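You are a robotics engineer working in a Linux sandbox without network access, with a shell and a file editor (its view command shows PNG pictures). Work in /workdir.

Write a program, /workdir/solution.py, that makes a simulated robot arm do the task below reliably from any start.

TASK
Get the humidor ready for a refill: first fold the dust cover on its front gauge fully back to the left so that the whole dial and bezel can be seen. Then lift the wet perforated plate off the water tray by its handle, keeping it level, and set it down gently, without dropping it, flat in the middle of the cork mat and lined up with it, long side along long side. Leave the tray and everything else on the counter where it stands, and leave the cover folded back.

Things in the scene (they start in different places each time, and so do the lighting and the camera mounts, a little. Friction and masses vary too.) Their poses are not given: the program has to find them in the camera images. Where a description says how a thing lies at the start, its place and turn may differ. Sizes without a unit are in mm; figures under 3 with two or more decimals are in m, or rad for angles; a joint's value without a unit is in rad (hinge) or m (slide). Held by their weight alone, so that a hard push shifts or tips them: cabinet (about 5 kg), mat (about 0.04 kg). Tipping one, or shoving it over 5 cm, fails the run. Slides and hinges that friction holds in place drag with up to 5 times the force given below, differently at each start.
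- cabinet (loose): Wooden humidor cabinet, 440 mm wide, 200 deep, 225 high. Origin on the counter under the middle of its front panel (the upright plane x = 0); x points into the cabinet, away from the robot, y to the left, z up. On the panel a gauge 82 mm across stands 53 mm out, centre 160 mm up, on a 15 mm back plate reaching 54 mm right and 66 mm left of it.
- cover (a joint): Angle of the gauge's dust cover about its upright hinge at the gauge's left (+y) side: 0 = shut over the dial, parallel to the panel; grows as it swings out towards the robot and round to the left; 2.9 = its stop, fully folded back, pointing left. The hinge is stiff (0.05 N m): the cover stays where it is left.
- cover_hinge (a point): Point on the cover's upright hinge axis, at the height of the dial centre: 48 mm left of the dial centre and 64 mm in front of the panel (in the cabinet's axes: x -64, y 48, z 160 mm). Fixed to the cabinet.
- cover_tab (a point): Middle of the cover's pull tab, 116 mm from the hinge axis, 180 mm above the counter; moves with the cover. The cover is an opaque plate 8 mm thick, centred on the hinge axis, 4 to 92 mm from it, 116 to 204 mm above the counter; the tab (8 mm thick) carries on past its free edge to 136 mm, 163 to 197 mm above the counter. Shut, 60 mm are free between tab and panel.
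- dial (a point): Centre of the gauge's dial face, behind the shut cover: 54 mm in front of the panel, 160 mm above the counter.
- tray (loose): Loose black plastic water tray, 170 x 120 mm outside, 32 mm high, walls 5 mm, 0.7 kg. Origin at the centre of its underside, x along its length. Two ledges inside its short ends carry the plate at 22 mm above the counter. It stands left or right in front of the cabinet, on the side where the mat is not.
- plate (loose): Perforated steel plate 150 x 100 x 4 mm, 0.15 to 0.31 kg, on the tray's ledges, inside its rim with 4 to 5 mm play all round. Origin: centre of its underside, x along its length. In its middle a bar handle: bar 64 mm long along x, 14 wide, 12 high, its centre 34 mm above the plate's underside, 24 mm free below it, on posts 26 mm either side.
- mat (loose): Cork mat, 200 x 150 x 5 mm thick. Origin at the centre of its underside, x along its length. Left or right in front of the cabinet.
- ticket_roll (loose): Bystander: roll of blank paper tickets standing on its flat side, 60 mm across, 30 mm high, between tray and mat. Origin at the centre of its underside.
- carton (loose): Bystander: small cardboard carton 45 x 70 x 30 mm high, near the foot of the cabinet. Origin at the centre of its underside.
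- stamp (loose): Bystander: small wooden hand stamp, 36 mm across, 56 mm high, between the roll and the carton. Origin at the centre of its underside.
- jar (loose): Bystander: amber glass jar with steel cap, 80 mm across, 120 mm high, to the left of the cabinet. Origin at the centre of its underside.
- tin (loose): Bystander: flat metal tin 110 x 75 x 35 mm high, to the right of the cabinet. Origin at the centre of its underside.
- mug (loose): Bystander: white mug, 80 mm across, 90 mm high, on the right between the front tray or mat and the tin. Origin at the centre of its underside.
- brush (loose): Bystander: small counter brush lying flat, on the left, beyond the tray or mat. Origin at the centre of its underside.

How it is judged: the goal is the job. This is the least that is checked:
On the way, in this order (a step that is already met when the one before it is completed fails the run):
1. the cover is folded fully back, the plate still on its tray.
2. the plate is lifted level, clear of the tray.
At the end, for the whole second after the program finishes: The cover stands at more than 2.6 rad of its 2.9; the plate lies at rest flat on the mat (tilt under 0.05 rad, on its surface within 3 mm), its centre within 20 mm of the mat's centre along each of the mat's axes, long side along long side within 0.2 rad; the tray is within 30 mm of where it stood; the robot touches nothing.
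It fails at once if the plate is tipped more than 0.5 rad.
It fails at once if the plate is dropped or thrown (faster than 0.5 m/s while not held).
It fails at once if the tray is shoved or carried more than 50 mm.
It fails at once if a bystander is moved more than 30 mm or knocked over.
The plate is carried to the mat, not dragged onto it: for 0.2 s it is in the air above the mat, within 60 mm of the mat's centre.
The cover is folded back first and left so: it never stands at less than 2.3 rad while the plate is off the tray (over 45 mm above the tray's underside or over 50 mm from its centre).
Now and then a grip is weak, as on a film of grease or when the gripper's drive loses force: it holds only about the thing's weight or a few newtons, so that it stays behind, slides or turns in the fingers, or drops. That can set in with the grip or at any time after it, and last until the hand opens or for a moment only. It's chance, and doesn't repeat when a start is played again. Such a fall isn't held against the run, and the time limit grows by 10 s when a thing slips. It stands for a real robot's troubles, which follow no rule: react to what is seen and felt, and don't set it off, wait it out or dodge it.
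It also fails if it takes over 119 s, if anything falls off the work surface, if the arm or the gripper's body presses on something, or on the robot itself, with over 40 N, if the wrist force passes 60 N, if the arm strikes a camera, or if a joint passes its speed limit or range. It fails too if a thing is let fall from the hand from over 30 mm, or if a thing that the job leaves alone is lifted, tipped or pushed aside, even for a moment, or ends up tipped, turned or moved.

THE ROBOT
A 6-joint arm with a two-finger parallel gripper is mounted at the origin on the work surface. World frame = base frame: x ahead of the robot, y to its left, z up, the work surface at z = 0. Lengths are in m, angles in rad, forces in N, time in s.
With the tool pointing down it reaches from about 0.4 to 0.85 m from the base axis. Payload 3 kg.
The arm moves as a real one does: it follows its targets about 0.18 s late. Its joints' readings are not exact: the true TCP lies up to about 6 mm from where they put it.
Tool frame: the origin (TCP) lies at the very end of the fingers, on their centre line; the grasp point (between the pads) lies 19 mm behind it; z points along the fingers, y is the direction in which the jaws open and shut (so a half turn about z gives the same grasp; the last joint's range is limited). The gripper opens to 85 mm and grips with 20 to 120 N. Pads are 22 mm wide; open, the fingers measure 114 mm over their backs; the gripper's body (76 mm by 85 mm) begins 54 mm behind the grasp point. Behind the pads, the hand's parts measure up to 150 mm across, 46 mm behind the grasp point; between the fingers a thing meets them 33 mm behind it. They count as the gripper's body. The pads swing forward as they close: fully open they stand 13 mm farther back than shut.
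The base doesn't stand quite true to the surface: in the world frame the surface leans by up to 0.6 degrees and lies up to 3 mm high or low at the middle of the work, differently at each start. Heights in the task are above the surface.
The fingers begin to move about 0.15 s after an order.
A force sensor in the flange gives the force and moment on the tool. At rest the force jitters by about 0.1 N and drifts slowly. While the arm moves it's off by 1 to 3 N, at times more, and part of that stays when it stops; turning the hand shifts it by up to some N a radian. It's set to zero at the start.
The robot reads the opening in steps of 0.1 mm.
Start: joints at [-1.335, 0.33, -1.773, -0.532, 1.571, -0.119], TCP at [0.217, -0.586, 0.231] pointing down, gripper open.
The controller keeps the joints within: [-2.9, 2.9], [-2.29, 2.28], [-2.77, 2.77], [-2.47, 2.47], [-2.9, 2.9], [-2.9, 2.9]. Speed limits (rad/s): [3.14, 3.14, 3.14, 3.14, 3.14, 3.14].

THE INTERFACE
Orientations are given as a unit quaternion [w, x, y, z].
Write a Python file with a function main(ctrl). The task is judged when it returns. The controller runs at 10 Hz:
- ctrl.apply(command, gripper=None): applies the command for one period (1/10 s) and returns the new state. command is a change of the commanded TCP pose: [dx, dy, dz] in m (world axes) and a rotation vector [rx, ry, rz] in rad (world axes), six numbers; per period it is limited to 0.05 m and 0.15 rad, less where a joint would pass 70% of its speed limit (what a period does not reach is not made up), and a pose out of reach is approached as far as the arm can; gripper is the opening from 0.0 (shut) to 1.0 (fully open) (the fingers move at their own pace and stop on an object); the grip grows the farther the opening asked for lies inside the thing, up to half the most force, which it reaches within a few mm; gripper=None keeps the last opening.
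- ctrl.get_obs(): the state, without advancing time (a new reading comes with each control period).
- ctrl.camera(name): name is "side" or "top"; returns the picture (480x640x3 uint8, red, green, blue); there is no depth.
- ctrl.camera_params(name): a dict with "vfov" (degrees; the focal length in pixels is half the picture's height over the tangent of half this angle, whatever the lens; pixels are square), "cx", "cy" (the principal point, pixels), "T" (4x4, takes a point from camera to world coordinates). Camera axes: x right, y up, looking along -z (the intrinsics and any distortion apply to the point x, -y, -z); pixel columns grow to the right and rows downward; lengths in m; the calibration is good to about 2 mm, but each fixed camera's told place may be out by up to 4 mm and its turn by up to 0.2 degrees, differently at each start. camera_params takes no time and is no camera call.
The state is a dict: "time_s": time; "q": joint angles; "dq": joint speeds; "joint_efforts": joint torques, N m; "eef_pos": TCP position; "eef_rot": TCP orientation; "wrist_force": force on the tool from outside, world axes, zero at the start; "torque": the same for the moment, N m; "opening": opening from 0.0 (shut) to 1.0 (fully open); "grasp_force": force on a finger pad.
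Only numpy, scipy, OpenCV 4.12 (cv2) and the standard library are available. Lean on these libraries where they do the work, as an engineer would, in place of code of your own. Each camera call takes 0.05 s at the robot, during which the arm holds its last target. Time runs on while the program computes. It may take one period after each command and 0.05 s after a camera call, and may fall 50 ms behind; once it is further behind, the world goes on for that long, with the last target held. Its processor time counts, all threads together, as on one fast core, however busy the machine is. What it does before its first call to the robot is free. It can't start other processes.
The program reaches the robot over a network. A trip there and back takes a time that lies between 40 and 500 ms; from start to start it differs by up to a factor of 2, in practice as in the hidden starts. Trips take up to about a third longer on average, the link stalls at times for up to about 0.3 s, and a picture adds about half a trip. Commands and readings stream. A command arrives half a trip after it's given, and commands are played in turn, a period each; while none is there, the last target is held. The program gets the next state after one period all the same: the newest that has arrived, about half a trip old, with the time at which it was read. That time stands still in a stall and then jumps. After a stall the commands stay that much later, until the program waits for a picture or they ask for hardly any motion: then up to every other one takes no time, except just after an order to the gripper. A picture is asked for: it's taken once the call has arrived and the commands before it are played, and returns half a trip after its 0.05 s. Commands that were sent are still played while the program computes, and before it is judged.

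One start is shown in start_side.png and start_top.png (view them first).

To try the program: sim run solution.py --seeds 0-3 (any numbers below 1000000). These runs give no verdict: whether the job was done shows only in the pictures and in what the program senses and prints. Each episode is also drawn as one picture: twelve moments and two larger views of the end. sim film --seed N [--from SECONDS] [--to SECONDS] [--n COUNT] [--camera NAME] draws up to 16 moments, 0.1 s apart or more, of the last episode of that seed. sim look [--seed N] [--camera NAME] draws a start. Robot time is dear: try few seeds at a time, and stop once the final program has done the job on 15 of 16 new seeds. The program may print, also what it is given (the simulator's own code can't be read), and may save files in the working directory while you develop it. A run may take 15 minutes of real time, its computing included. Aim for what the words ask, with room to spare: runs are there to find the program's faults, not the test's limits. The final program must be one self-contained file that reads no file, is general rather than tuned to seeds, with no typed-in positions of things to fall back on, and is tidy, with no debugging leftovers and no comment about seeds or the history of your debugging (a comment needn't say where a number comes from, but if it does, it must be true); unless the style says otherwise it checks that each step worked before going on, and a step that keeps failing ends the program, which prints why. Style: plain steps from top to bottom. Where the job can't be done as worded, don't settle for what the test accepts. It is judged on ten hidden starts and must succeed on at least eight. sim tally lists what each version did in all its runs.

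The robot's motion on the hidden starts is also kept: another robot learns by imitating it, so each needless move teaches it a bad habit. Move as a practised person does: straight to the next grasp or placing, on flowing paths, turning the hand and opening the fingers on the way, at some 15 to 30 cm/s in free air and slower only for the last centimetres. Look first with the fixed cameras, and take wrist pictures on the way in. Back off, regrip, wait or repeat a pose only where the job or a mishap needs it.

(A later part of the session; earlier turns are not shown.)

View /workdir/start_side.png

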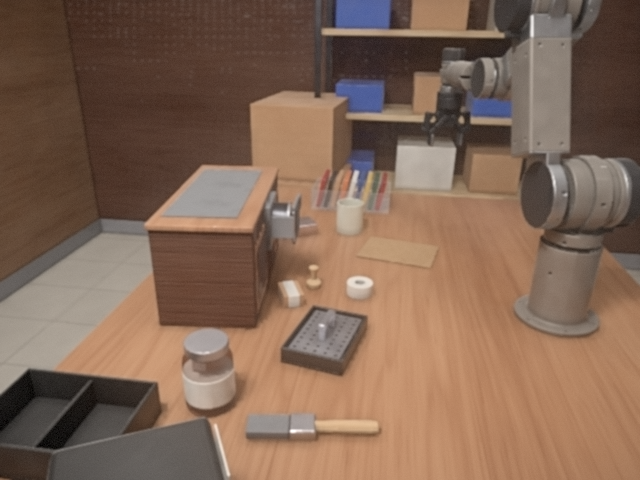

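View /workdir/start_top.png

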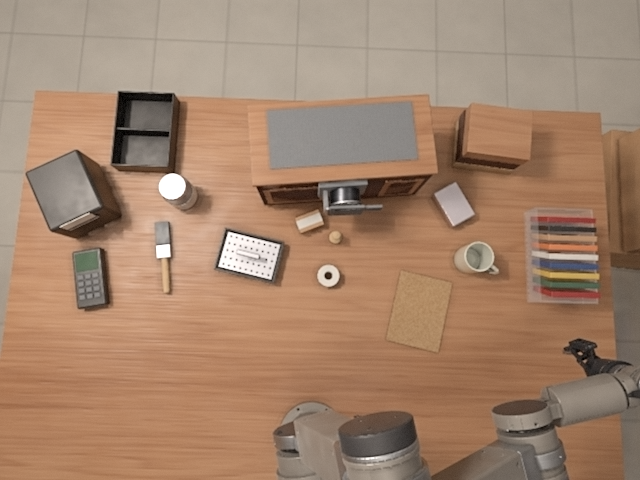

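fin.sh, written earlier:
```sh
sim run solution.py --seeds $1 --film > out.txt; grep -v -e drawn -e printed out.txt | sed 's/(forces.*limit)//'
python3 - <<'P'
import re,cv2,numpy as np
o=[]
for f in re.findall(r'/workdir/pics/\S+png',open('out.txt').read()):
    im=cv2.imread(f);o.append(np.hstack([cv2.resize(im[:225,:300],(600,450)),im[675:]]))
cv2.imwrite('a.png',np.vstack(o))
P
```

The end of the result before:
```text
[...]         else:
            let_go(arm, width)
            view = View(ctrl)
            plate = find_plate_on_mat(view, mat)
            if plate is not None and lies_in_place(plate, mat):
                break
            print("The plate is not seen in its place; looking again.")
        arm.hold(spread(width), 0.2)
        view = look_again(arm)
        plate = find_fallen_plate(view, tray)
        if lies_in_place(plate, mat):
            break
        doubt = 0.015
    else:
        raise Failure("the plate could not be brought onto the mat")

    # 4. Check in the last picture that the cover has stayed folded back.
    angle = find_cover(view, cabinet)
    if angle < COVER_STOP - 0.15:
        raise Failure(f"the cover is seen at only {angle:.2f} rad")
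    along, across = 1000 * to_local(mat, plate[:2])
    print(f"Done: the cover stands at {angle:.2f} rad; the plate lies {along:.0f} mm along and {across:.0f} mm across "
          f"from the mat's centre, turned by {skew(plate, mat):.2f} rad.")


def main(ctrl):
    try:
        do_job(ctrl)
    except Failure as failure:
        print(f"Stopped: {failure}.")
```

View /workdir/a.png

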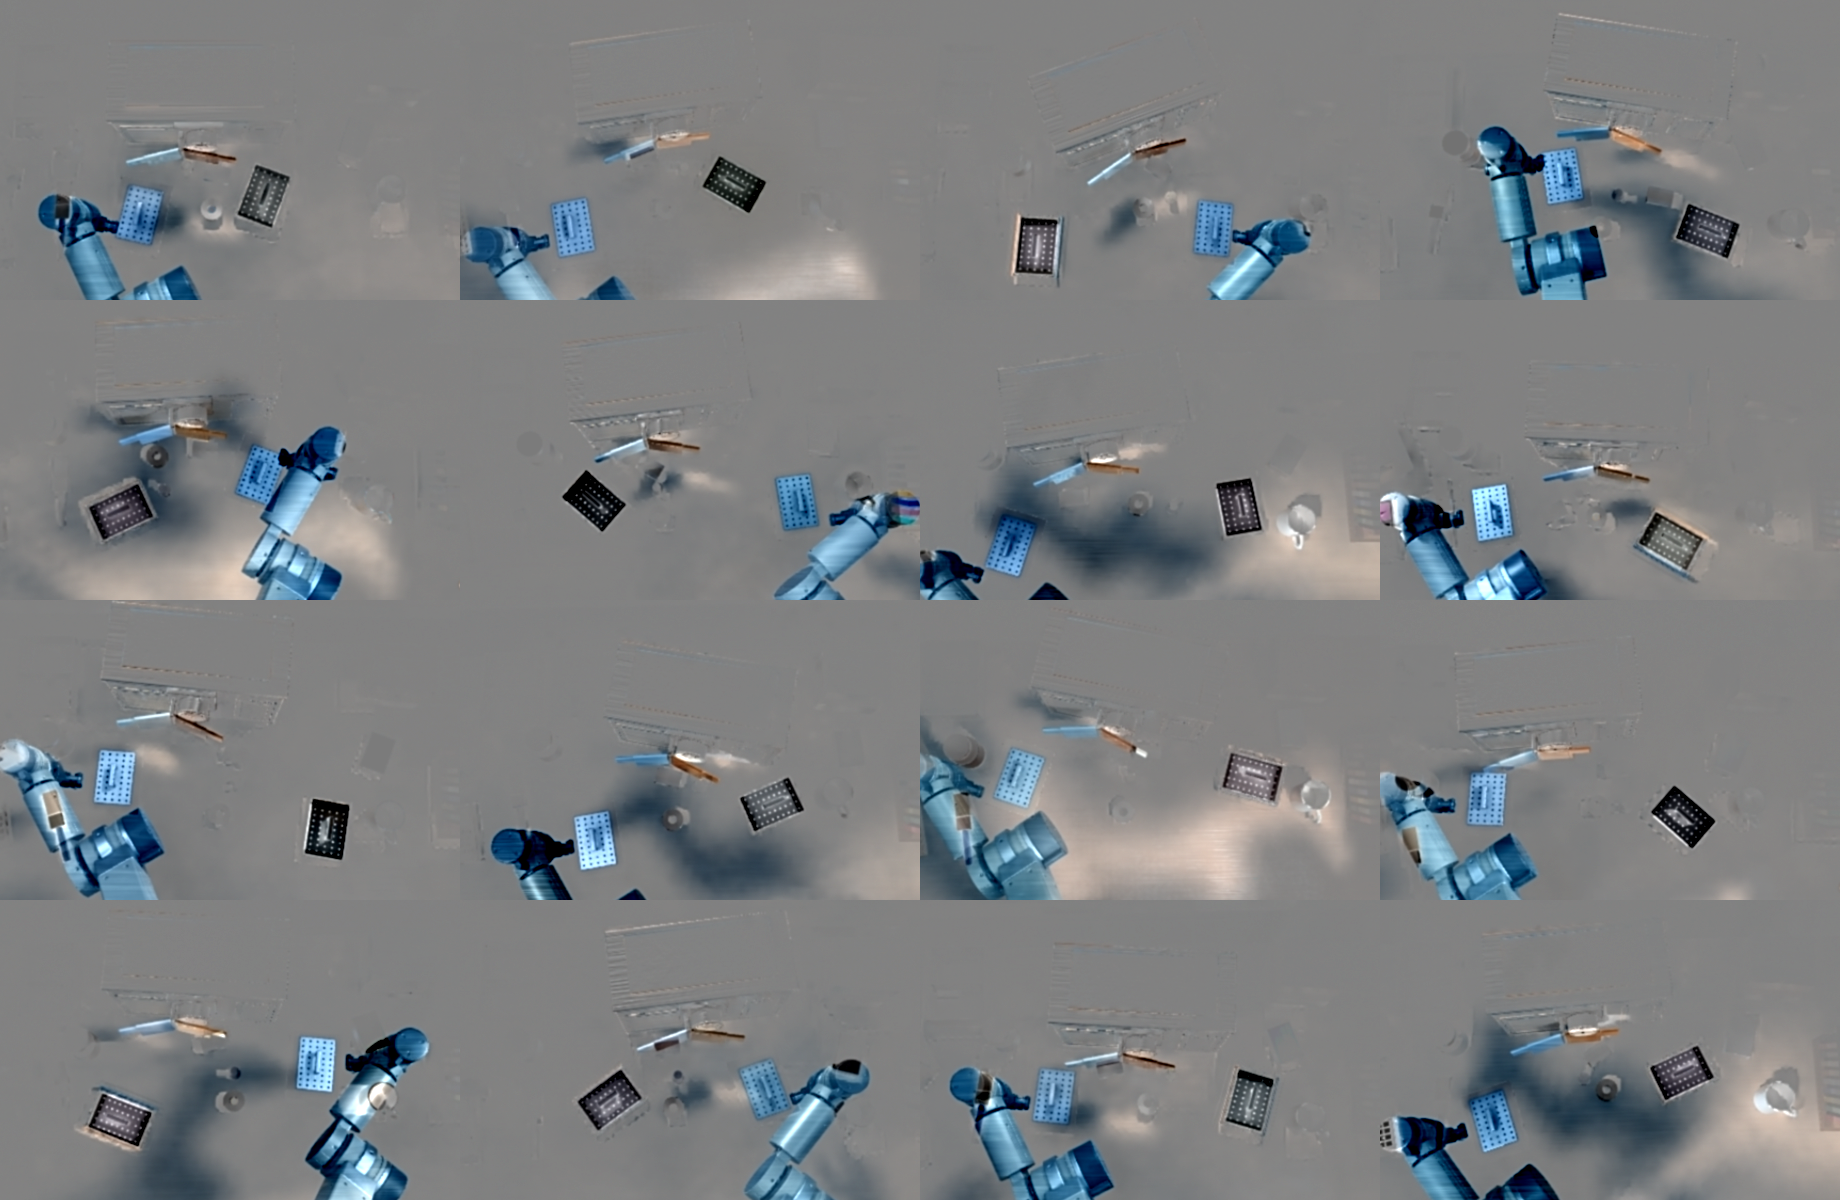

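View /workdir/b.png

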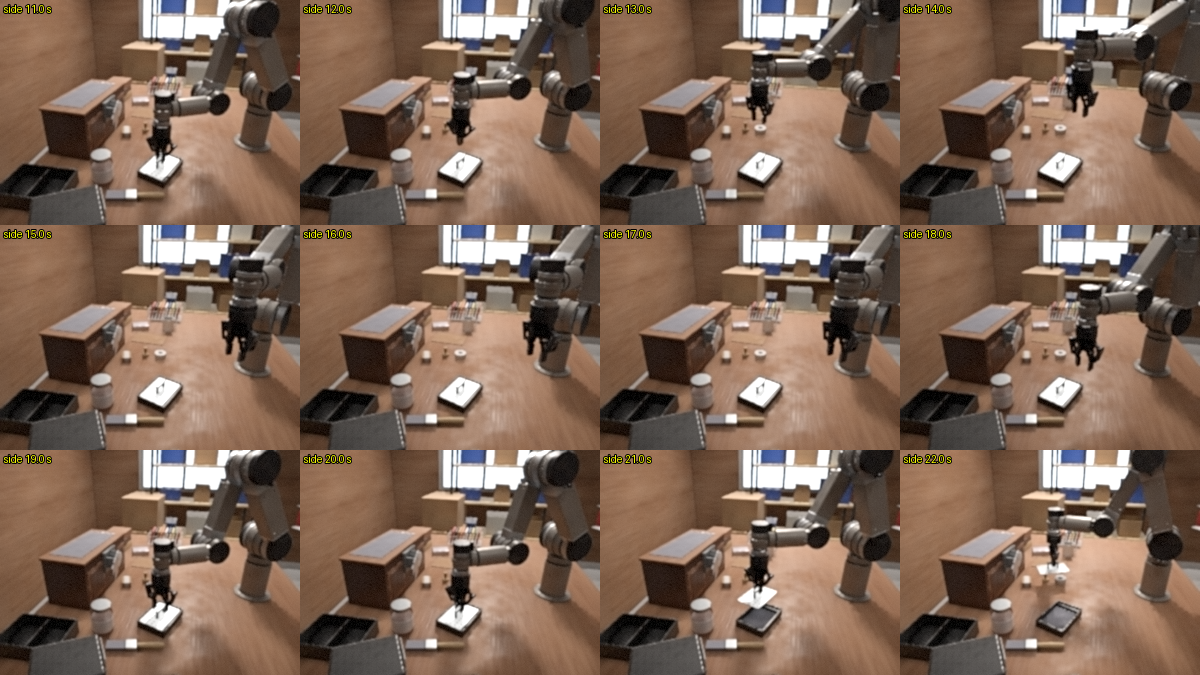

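```bash
cd /workdir; cp solution.py v11.py; python3 - <<'E'
s=open('solution.py').read()
def rep(a,b):
    global s
    assert s.count(a)==1,a
    s=s.replace(a,b)
rep("# Robot and motion.\n","""# Robot and motion.
CAMERA_TRIM = np.array([0.0, 0.003, 0.0])  # mean hand-eye offset measured in trials; added to the camera's place
""")
rep("GRIP_ABOVE_PLATE = ","PUSH_STANDOFF = 0.014  # of the TCP from the middle of the tab while it pushes\nGRIP_ABOVE_PLATE = ")
rep('''        self.params = ctrl.camera_params("top")
''','''        self.params = ctrl.camera_params("top")
        self.eye = self.params["T"][:3, 3] + CAMERA_TRIM
''')
rep('(world - p["T"][:3, 3])','(world - self.eye)')
rep('view.params["T"][:3, 3]','view.eye')
rep('''sweep the cover round; True if its stop was felt."""''','''sweep the cover round until its stop is felt.
    Returns how far from where the camera put it the stop was felt, as (x, y); None if it was not felt."""''')
rep("- start) < 0.03 and","- start) < 0.005 and")
rep('''    clear = arm.target.copy()
    clear[:3] -= 0.008 * onwards
    arm.step(clear)
    return felt
''','''    expected = to_world(cabinet, on_cover(COVER_STOP, PUSH_RADIUS, -PUSH_STANDOFF))
    beyond = np.clip((arm.position[:2] - expected) @ onwards[:2], -0.007, 0.007)
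    clear = arm.target.copy()
    clear[:3] -= 0.008 * onwards
    arm.step(clear)
    return beyond * onwards[:2] if felt else None
''')
rep('''    # 2. Fold the cover back against its stop.
    for _ in range(ATTEMPTS):
        if fold_cover(arm, cabinet, angle):
            break
''','''    # 2. Fold the cover back against its stop. Where the stop is felt corrects the hand's aim from here on.
    correction = np.zeros(2)
    for _ in range(ATTEMPTS):
        felt = fold_cover(arm, cabinet, angle)
        if felt is not None:
            correction = felt
            break
''')
rep('''        if not take_plate(arm, cabinet, plate, width, take_yaw):''','''        aimed_at = plate
        if not take_plate(arm, cabinet, shifted(plate, correction), width, take_yaw):''')
rep("place_plate(arm, cabinet, mat, width, put_yaw, doubt):\n            print","place_plate(arm, cabinet, shifted(mat, correction), width, put_yaw, doubt):\n            print")
rep('''            break
        doubt = 0.015
''','''            break
        if np.linalg.norm(plate[:2] - aimed_at[:2]) < 0.012:  # it stayed behind, centred between the fingers
            jaws = turn(take_yaw)[:, 1]
            correction = correction + ((aimed_at[:2] - plate[:2]) @ jaws) * jaws
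        doubt = 0.015
''')
rep('''def attitude(''','''def shifted(pose, xy):
    return np.append(pose[:2] + xy, pose[2:])


def attitude(''')
open('solution.py','w').write(s)
E
cat > tray.py <<'E'
import subprocess,re,cv2,sys,numpy as np
from scipy.optimize import minimize
from util import *
import solution as S
p0=load(100)['top'][0]
class C:
    def __init__(s,im): s.im=im
    def camera_params(s,n): return p0
    def camera(s,n): return s.im
o=[]
for s in sys.argv[1:]:
    f=re.search(r'/workdir/\S+png',subprocess.run(f'sim film --seed {s} --n 2 --camera top',shell=True,capture_output=True,text=True).stdout)[0]
    im=cv2.imread(f);a,b=[cv2.resize(x,(640,480),interpolation=cv2.INTER_CUBIC)[...,::-1].copy() for x in(im[:,:600],im[:,600:])]
    va,vb=S.View(C(a)),S.View(C(b));pl=S.find_plate_on_tray(va)[:3];r=[]
    for v,x in((va,a),(vb,b)):
        cue=-np.log(cv2.GaussianBlur(x[...,0].astype('f4'),(0,0),1)+20)
        m=[(cue,S.outline(S.TRAY_SIZE,-.002),S.outline(S.TRAY_SIZE,.005))]
        r.append(max((S.refine(v,m,.025,pl+[i,j,0]) for i in(-.006,0,.006) for j in(-.006,0,.006)),key=lambda f:f[1])[0])
    print(s,'tray %.1f mm %.3f rad;'%(np.linalg.norm(r[1][:2]-r[0][:2])*1e3,r[1][2]-r[0][2]),end=' ')
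    a,b=[cv2.GaussianBlur(x[...,::-1],(0,0),.8).astype('f4') for x in (a,b)]
    o.append(np.clip(128+1.5*(b-a*np.median(b/(a+1))),0,255).astype('u1')[60:360,100:560])
o+=[o[0]*0]*(-len(o)%4)
cv2.imwrite('b.png',np.vstack([np.hstack(o[i:i+4]) for i in range(0,len(o),4)]));print()
E
python3 tray.py $(seq 1000 1015); for s in 1002 1004 1007 1012; do sh fin.sh $s; done; python3 tray.py 1002 1004 1007 1012; sim tally | tail -1
```

```text
1000 tray 1.3 mm 0.015 rad; 1001 tray 1.0 mm -0.004 rad; 1002 tray 5.2 mm -0.008 rad; 1003 tray 7.9 mm 0.000 rad; 1004 tray 4.7 mm -0.031 rad; 1005 tray 0.6 mm -0.000 rad; 1006 tray 2.0 mm -0.004 rad; 1007 tray 8.2 mm -0.025 rad; 1008 tray 1.8 mm 0.003 rad; 1009 tray 1.5 mm -0.001 rad; 1010 tray 1.7 mm -0.010 rad; 1011 tray 1.8 mm -0.002 rad; 1012 tray 6.9 mm -0.007 rad; 1013 tray 1.9 mm -0.018 rad; 1014 tray 1.3 mm 0.003 rad; 1015 tray 6.3 mm 0.010 rad; 
seed 1002: ran (32.86 s, 0.75 s of it while the program computed)
  peaks : {'wrist_N': 26.58, 'joint_speed': 0.28}
    The cover's stop was not felt; looking again.
    Done: the cover stands at 2.90 rad; the plate lies -1 mm along and -5 mm across from the mat's centre, turned by 0.01 rad.
1 run
seed 1004: ran (32.44 s, 0.68 s of it while the program computed)
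  peaks : {'wrist_N': 15.54, 'joint_speed': 0.41}
    The cover's stop was not felt; looking again.
    Done: the cover stands at 2.88 rad; the plate lies -5 mm along and -4 mm across from the mat's centre, turned by 0.01 rad.
1 run
seed 1007: ran (30.43 s, 0.61 s of it while the program computed)
  peaks : {'wrist_N': 11.82, 'joint_speed': 0.4}
    The cover's stop was not felt; looking again.
    Done: the cover stands at 2.90 rad; the plate lies -2 mm along and -3 mm across from the mat's centre, turned by 0.00 rad.
1 run
seed 1012: ran (19.52 s, 0.62 s of it while the program computed)
  peaks : {'wrist_N': 14.87, 'joint_speed': 0.3}
    Done: the cover stands at 2.90 rad; the plate lies -2 mm along and -3 mm across from the mat's centre, turned by 0.01 rad.
1 run
1002 tray 2.4 mm -0.003 rad; 1004 tray 5.0 mm -0.034 rad; 1007 tray 2.9 mm -0.003 rad; 1012 tray 0.4 mm 0.010 rad; 
version 12, solution.py as it stands: 4 runs, on seeds 1002,1004,1007,1012; peak wrist force 27 N, highest fall 0 mm, largest shift of a thing to be left alone 3 mm
```

```bash
cd /workdir; python3 - <<'E'
s=open('solution.py').read()
a='''        return np.linalg.norm(arm.position - start) < 0.005 and np.linalg.norm(moment) > 0.9'''
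assert a in s
s=s.replace(a,'''        progress = arm.position - start
        arrived = np.linalg.norm(progress) < 0.04 and progress @ onwards > -0.005
        return arrived and np.linalg.norm(moment) > 0.9''')
open('solution.py','w').write(s)
E
sh fin.sh 2000-2003; sim tally | tail -1
```

View /workdir/a.png

```text
seed 2000: ran (22.47 s, 0.63 s of it while the program computed)
  peaks : {'wrist_N': 21.58, 'joint_speed': 0.24}
    Done: the cover stands at 2.88 rad; the plate lies -1 mm along and 1 mm across from the mat's centre, turned by 0.01 rad.
seed 2001: ran (24.86 s, 0.68 s of it while the program computed)
  peaks : {'wrist_N': 25.31, 'joint_speed': 0.24}
    Done: the cover stands at 2.90 rad; the plate lies 3 mm along and -0 mm across from the mat's centre, turned by 0.01 rad.
seed 2002: ran (20.22 s, 0.65 s of it while the program computed)
  peaks : {'wrist_N': 20.04, 'joint_speed': 0.29}
    Done: the cover stands at 2.90 rad; the plate lies -3 mm along and 5 mm across from the mat's centre, turned by 0.01 rad.
seed 2003: ran (24.7 s, 0.66 s of it while the program computed)
  peaks : {'wrist_N': 13.51, 'joint_speed': 0.22}
    Done: the cover stands at 2.90 rad; the plate lies 5 mm along and 1 mm across from the mat's centre, turned by 0.01 rad.
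4 run
version 13, solution.py as it stands: 4 runs, on seeds 2000-2003; peak wrist force 25 N, highest fall 0 mm, largest shift of a thing to be left alone 1 mm
```

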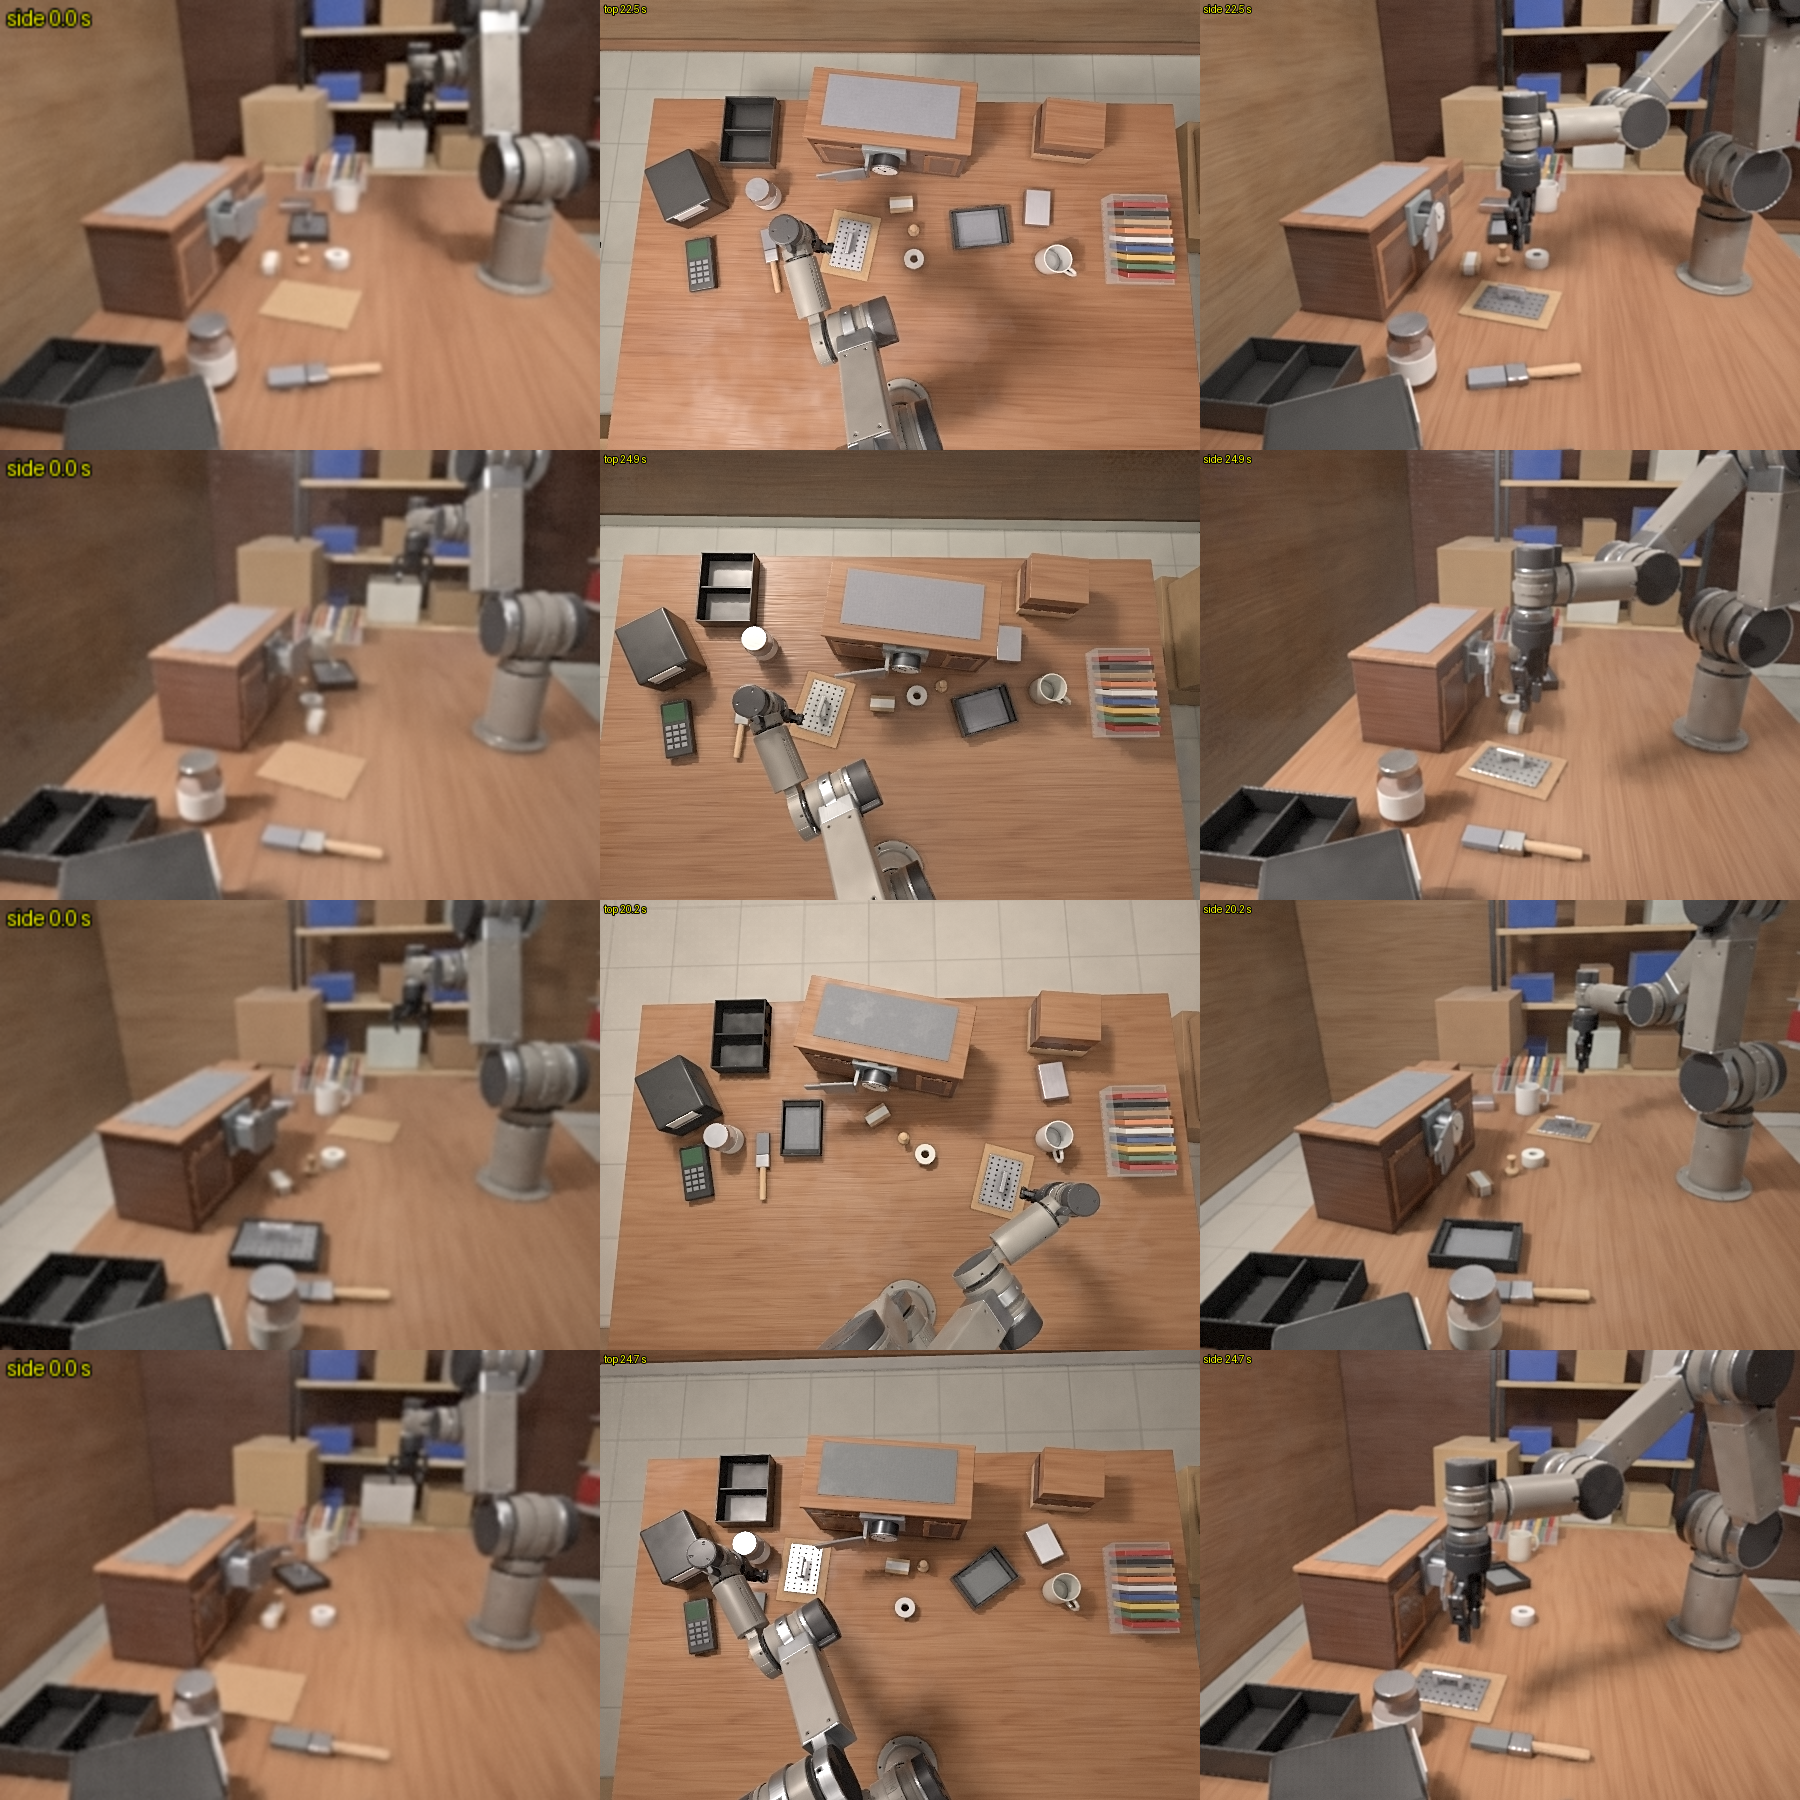

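```bash
cd /workdir; for r in 2004-2007 2008-2011 2012-2015; do sh fin.sh $r; sim tally | tail -1; done; python3 tray.py $(seq 2000 2015) >/dev/null
```

View /workdir/b.png

```text
seed 2004: ran (24.22 s, 0.61 s of it while the program computed)
  peaks : {'wrist_N': 18.09, 'joint_speed': 0.21}
    Done: the cover stands at 2.90 rad; the plate lies -4 mm along and -0 mm across from the mat's centre, turned by 0.01 rad.
seed 2005: ran (23.13 s, 0.61 s of it while the program computed)
  peaks : {'wrist_N': 23.62, 'joint_speed': 0.23}
    Done: the cover stands at 2.90 rad; the plate lies -2 mm along and 4 mm across from the mat's centre, turned by 0.01 rad.
seed 2006: ran (21.59 s, 0.64 s of it while the program computed)
  peaks : {'wrist_N': 15.35, 'joint_speed': 0.4}
    Done: the cover stands at 2.90 rad; the plate lies -4 mm along and 2 mm across from the mat's centre, turned by 0.02 rad.
seed 2007: ran (22.02 s, 0.62 s of it while the program computed)
  peaks : {'wrist_N': 22.47, 'joint_speed': 0.48}
    Done: the cover stands at 2.90 rad; the plate lies 0 mm along and 3 mm across from the mat's centre, turned by 0.00 rad.
4 run
version 13, solution.py as it stands: 8 runs, on seeds 2000-2007; peak wrist force 25 N, highest fall 0 mm, largest shift of a thing to be left alone 1 mm
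seed 2008: ran (23.2 s, 0.63 s of it while the program computed)
  peaks : {'wrist_N': 23.52, 'joint_speed': 0.31}
    Done: the cover stands at 2.90 rad; the plate lies -1 mm along and 1 mm across from the mat's centre, turned by 0.01 rad.
seed 2009: ran (23.85 s, 0.63 s of it while the program computed)
  peaks : {'wrist_N': 9.72, 'joint_speed': 0.33}
    Done: the cover stands at 2.90 rad; the plate lies -5 mm along and 4 mm across from the mat's centre, turned by 0.02 rad.
seed 2010: ran (21.82 s, 0.66 s of it while the program computed)
  peaks : {'wrist_N': 21.37, 'joint_speed': 0.32}
    Done: the cover stands at 2.90 rad; the plate lies 0 mm along and 4 mm across from the mat's centre, turned by 0.01 rad.
seed 2011: ran (22.47 s, 0.62 s of it while the program computed)
  peaks : {'wrist_N': 21.48, 'joint_speed': 0.23}
    Done: the cover stands at 2.88 rad; the plate lies 2 mm along and -1 mm across from the mat's centre, turned by 0.01 rad.
4 run
version 13, solution.py as it stands: 12 runs, on seeds 2000-2011; peak wrist force 25 N, highest fall 0 mm, largest shift of a thing to be left alone 3 mm
seed 2012: ran (23.22 s, 0.67 s of it while the program computed)
  peaks : {'wrist_N': 20.63, 'joint_speed': 0.21}
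    Done: the cover stands at 2.90 rad; the plate lies 1 mm along and -1 mm across from the mat's centre, turned by 0.01 rad.
seed 2013: ran (23.73 s, 0.63 s of it while the program computed)
  peaks : {'wrist_N': 16.44, 'joint_speed': 0.3}
    Done: the cover stands at 2.90 rad; the plate lies 4 mm along and -2 mm across from the mat's centre, turned by 0.01 rad.
seed 2014: ran (21.25 s, 0.67 s of it while the program computed)
  peaks : {'wrist_N': 14.58, 'joint_speed': 0.43}
    Done: the cover stands at 2.90 rad; the plate lies 1 mm along and -3 mm across from the mat's centre, turned by 0.01 rad.
seed 2015: ran (22.42 s, 0.66 s of it while the program computed)
  peaks : {'wrist_N': 13.23, 'joint_speed': 0.46}
    Done: the cover stands at 2.88 rad; the plate lies -3 mm along and 2 mm across from the mat's centre, turned by 0.01 rad.
4 run
version 13, solution.py as it stands: 16 runs, on seeds 2000-2015; peak wrist force 25 N, highest fall 0 mm, largest shift of a thing to be left alone 3 mm
```

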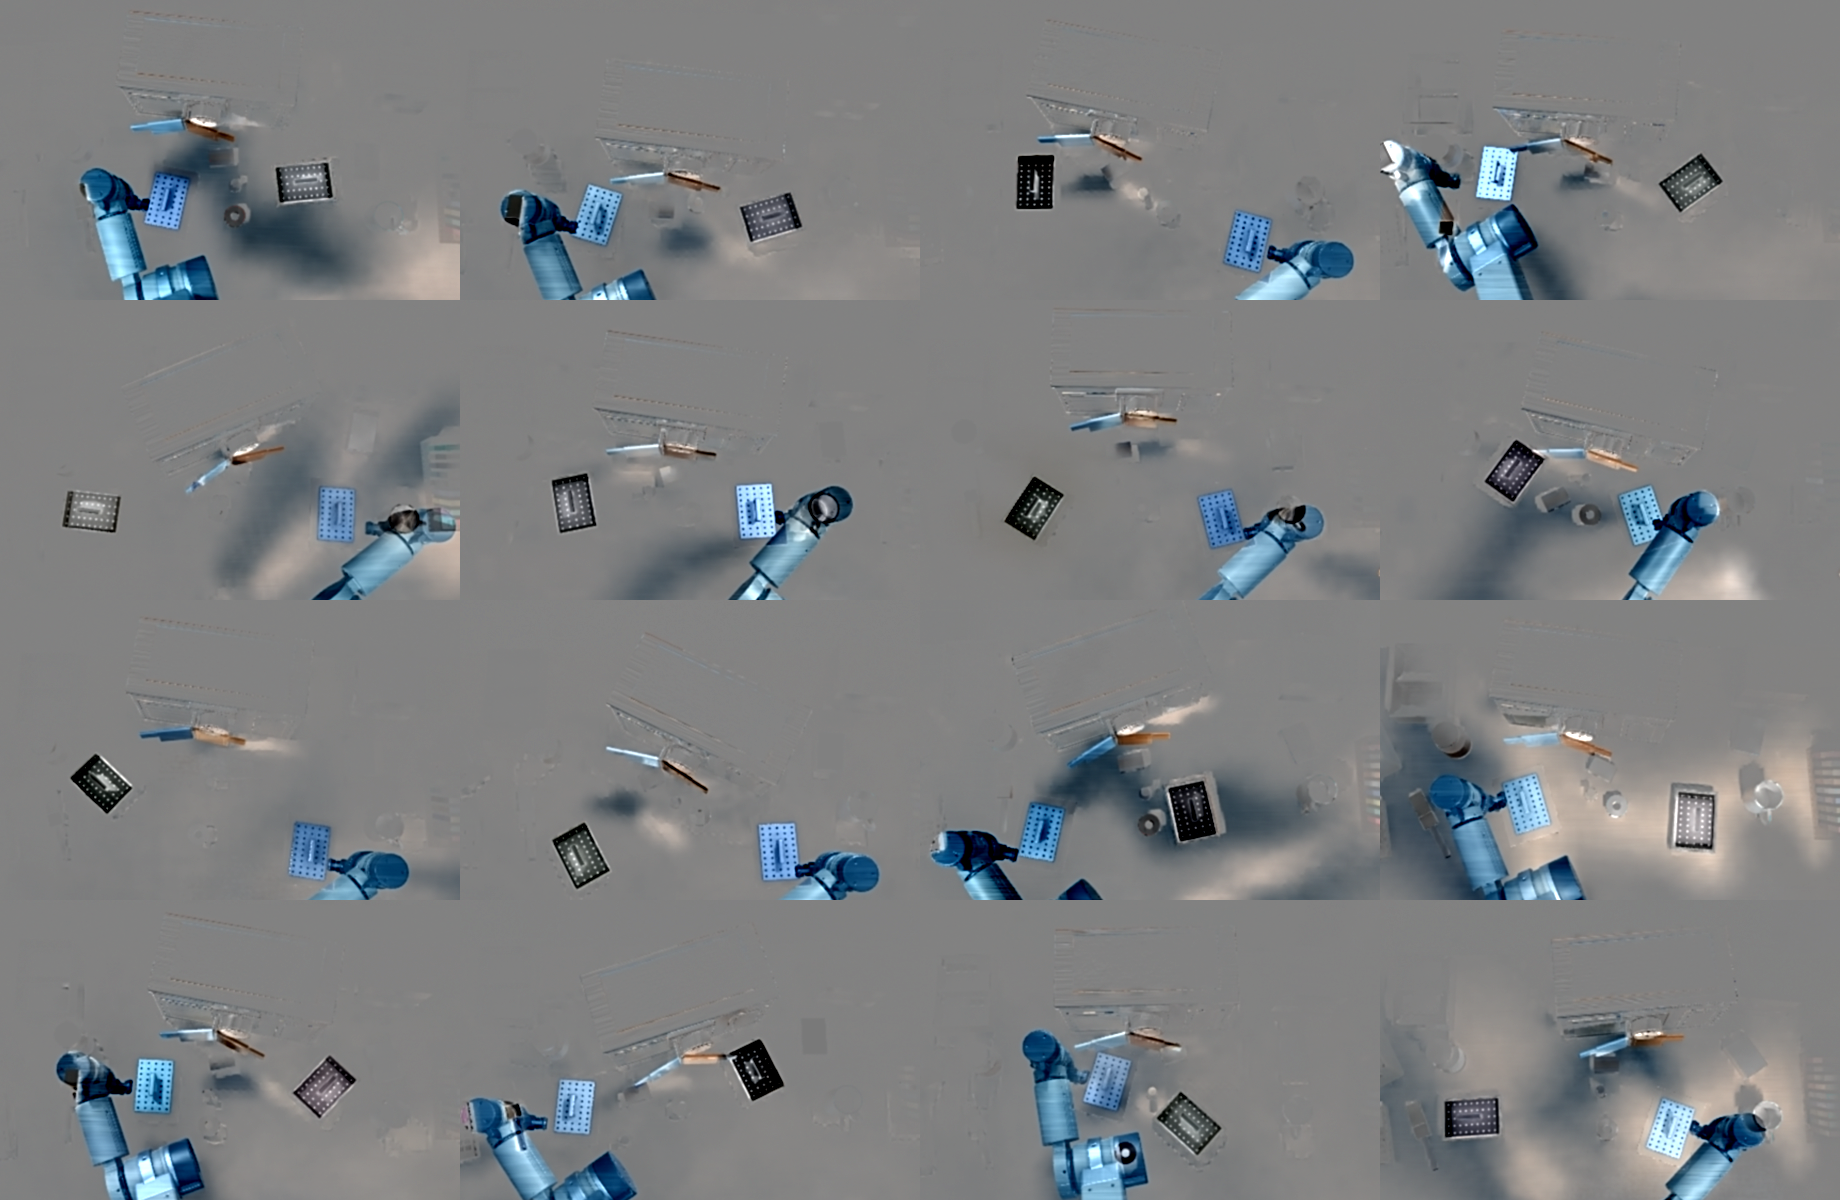

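```bash
cd /workdir; python3 - <<'E'
import pickle,numpy as np,solution as S
L,P=pickle.load(open('data/r93209.pkl','rb'))
class C:
    i=0
    def get_obs(s): return L[0][2]
    def apply(s,c,g=None): return L[0][2]
    def camera_params(s,n): return P[0][0]
    def camera(s,n): s.i+=1;return P[s.i-1][1]
S.fold_cover=lambda *a:np.zeros(2);r=iter([False,True])
S.take_plate=lambda arm,c,p,w,y:print('aim',p.round(4)) or True
S.place_plate=lambda *a:next(r)
S.main(C())
E
mkdir -p dev && mv *.py *.sh *.txt *.pkl a.png b.png m_*.png data looks dev/ && mv dev/solution.py . && rm -rf __pycache__; sim tally solution.py | tail -1; ls; grep -n -i -E 'seed|open\(|debug' solution.py
```

```text
aim [0.4086 0.2399 0.6644 0.026  0.     0.    ]
The plate slipped from the fingers; looking again.
aim [0.4078 0.2393 0.6575 0.0292 0.     0.    ]
Done: the cover stands at 2.90 rad; the plate lies 2 mm along and -3 mm across from the mat's centre, turned by 0.01 rad.
version 13, solution.py as it stands: 16 runs, on seeds 2000-2015; peak wrist force 25 N, highest fall 0 mm, largest shift of a thing to be left alone 3 mm
dev
pics
solution.py
start_side.png
start_top.png
```

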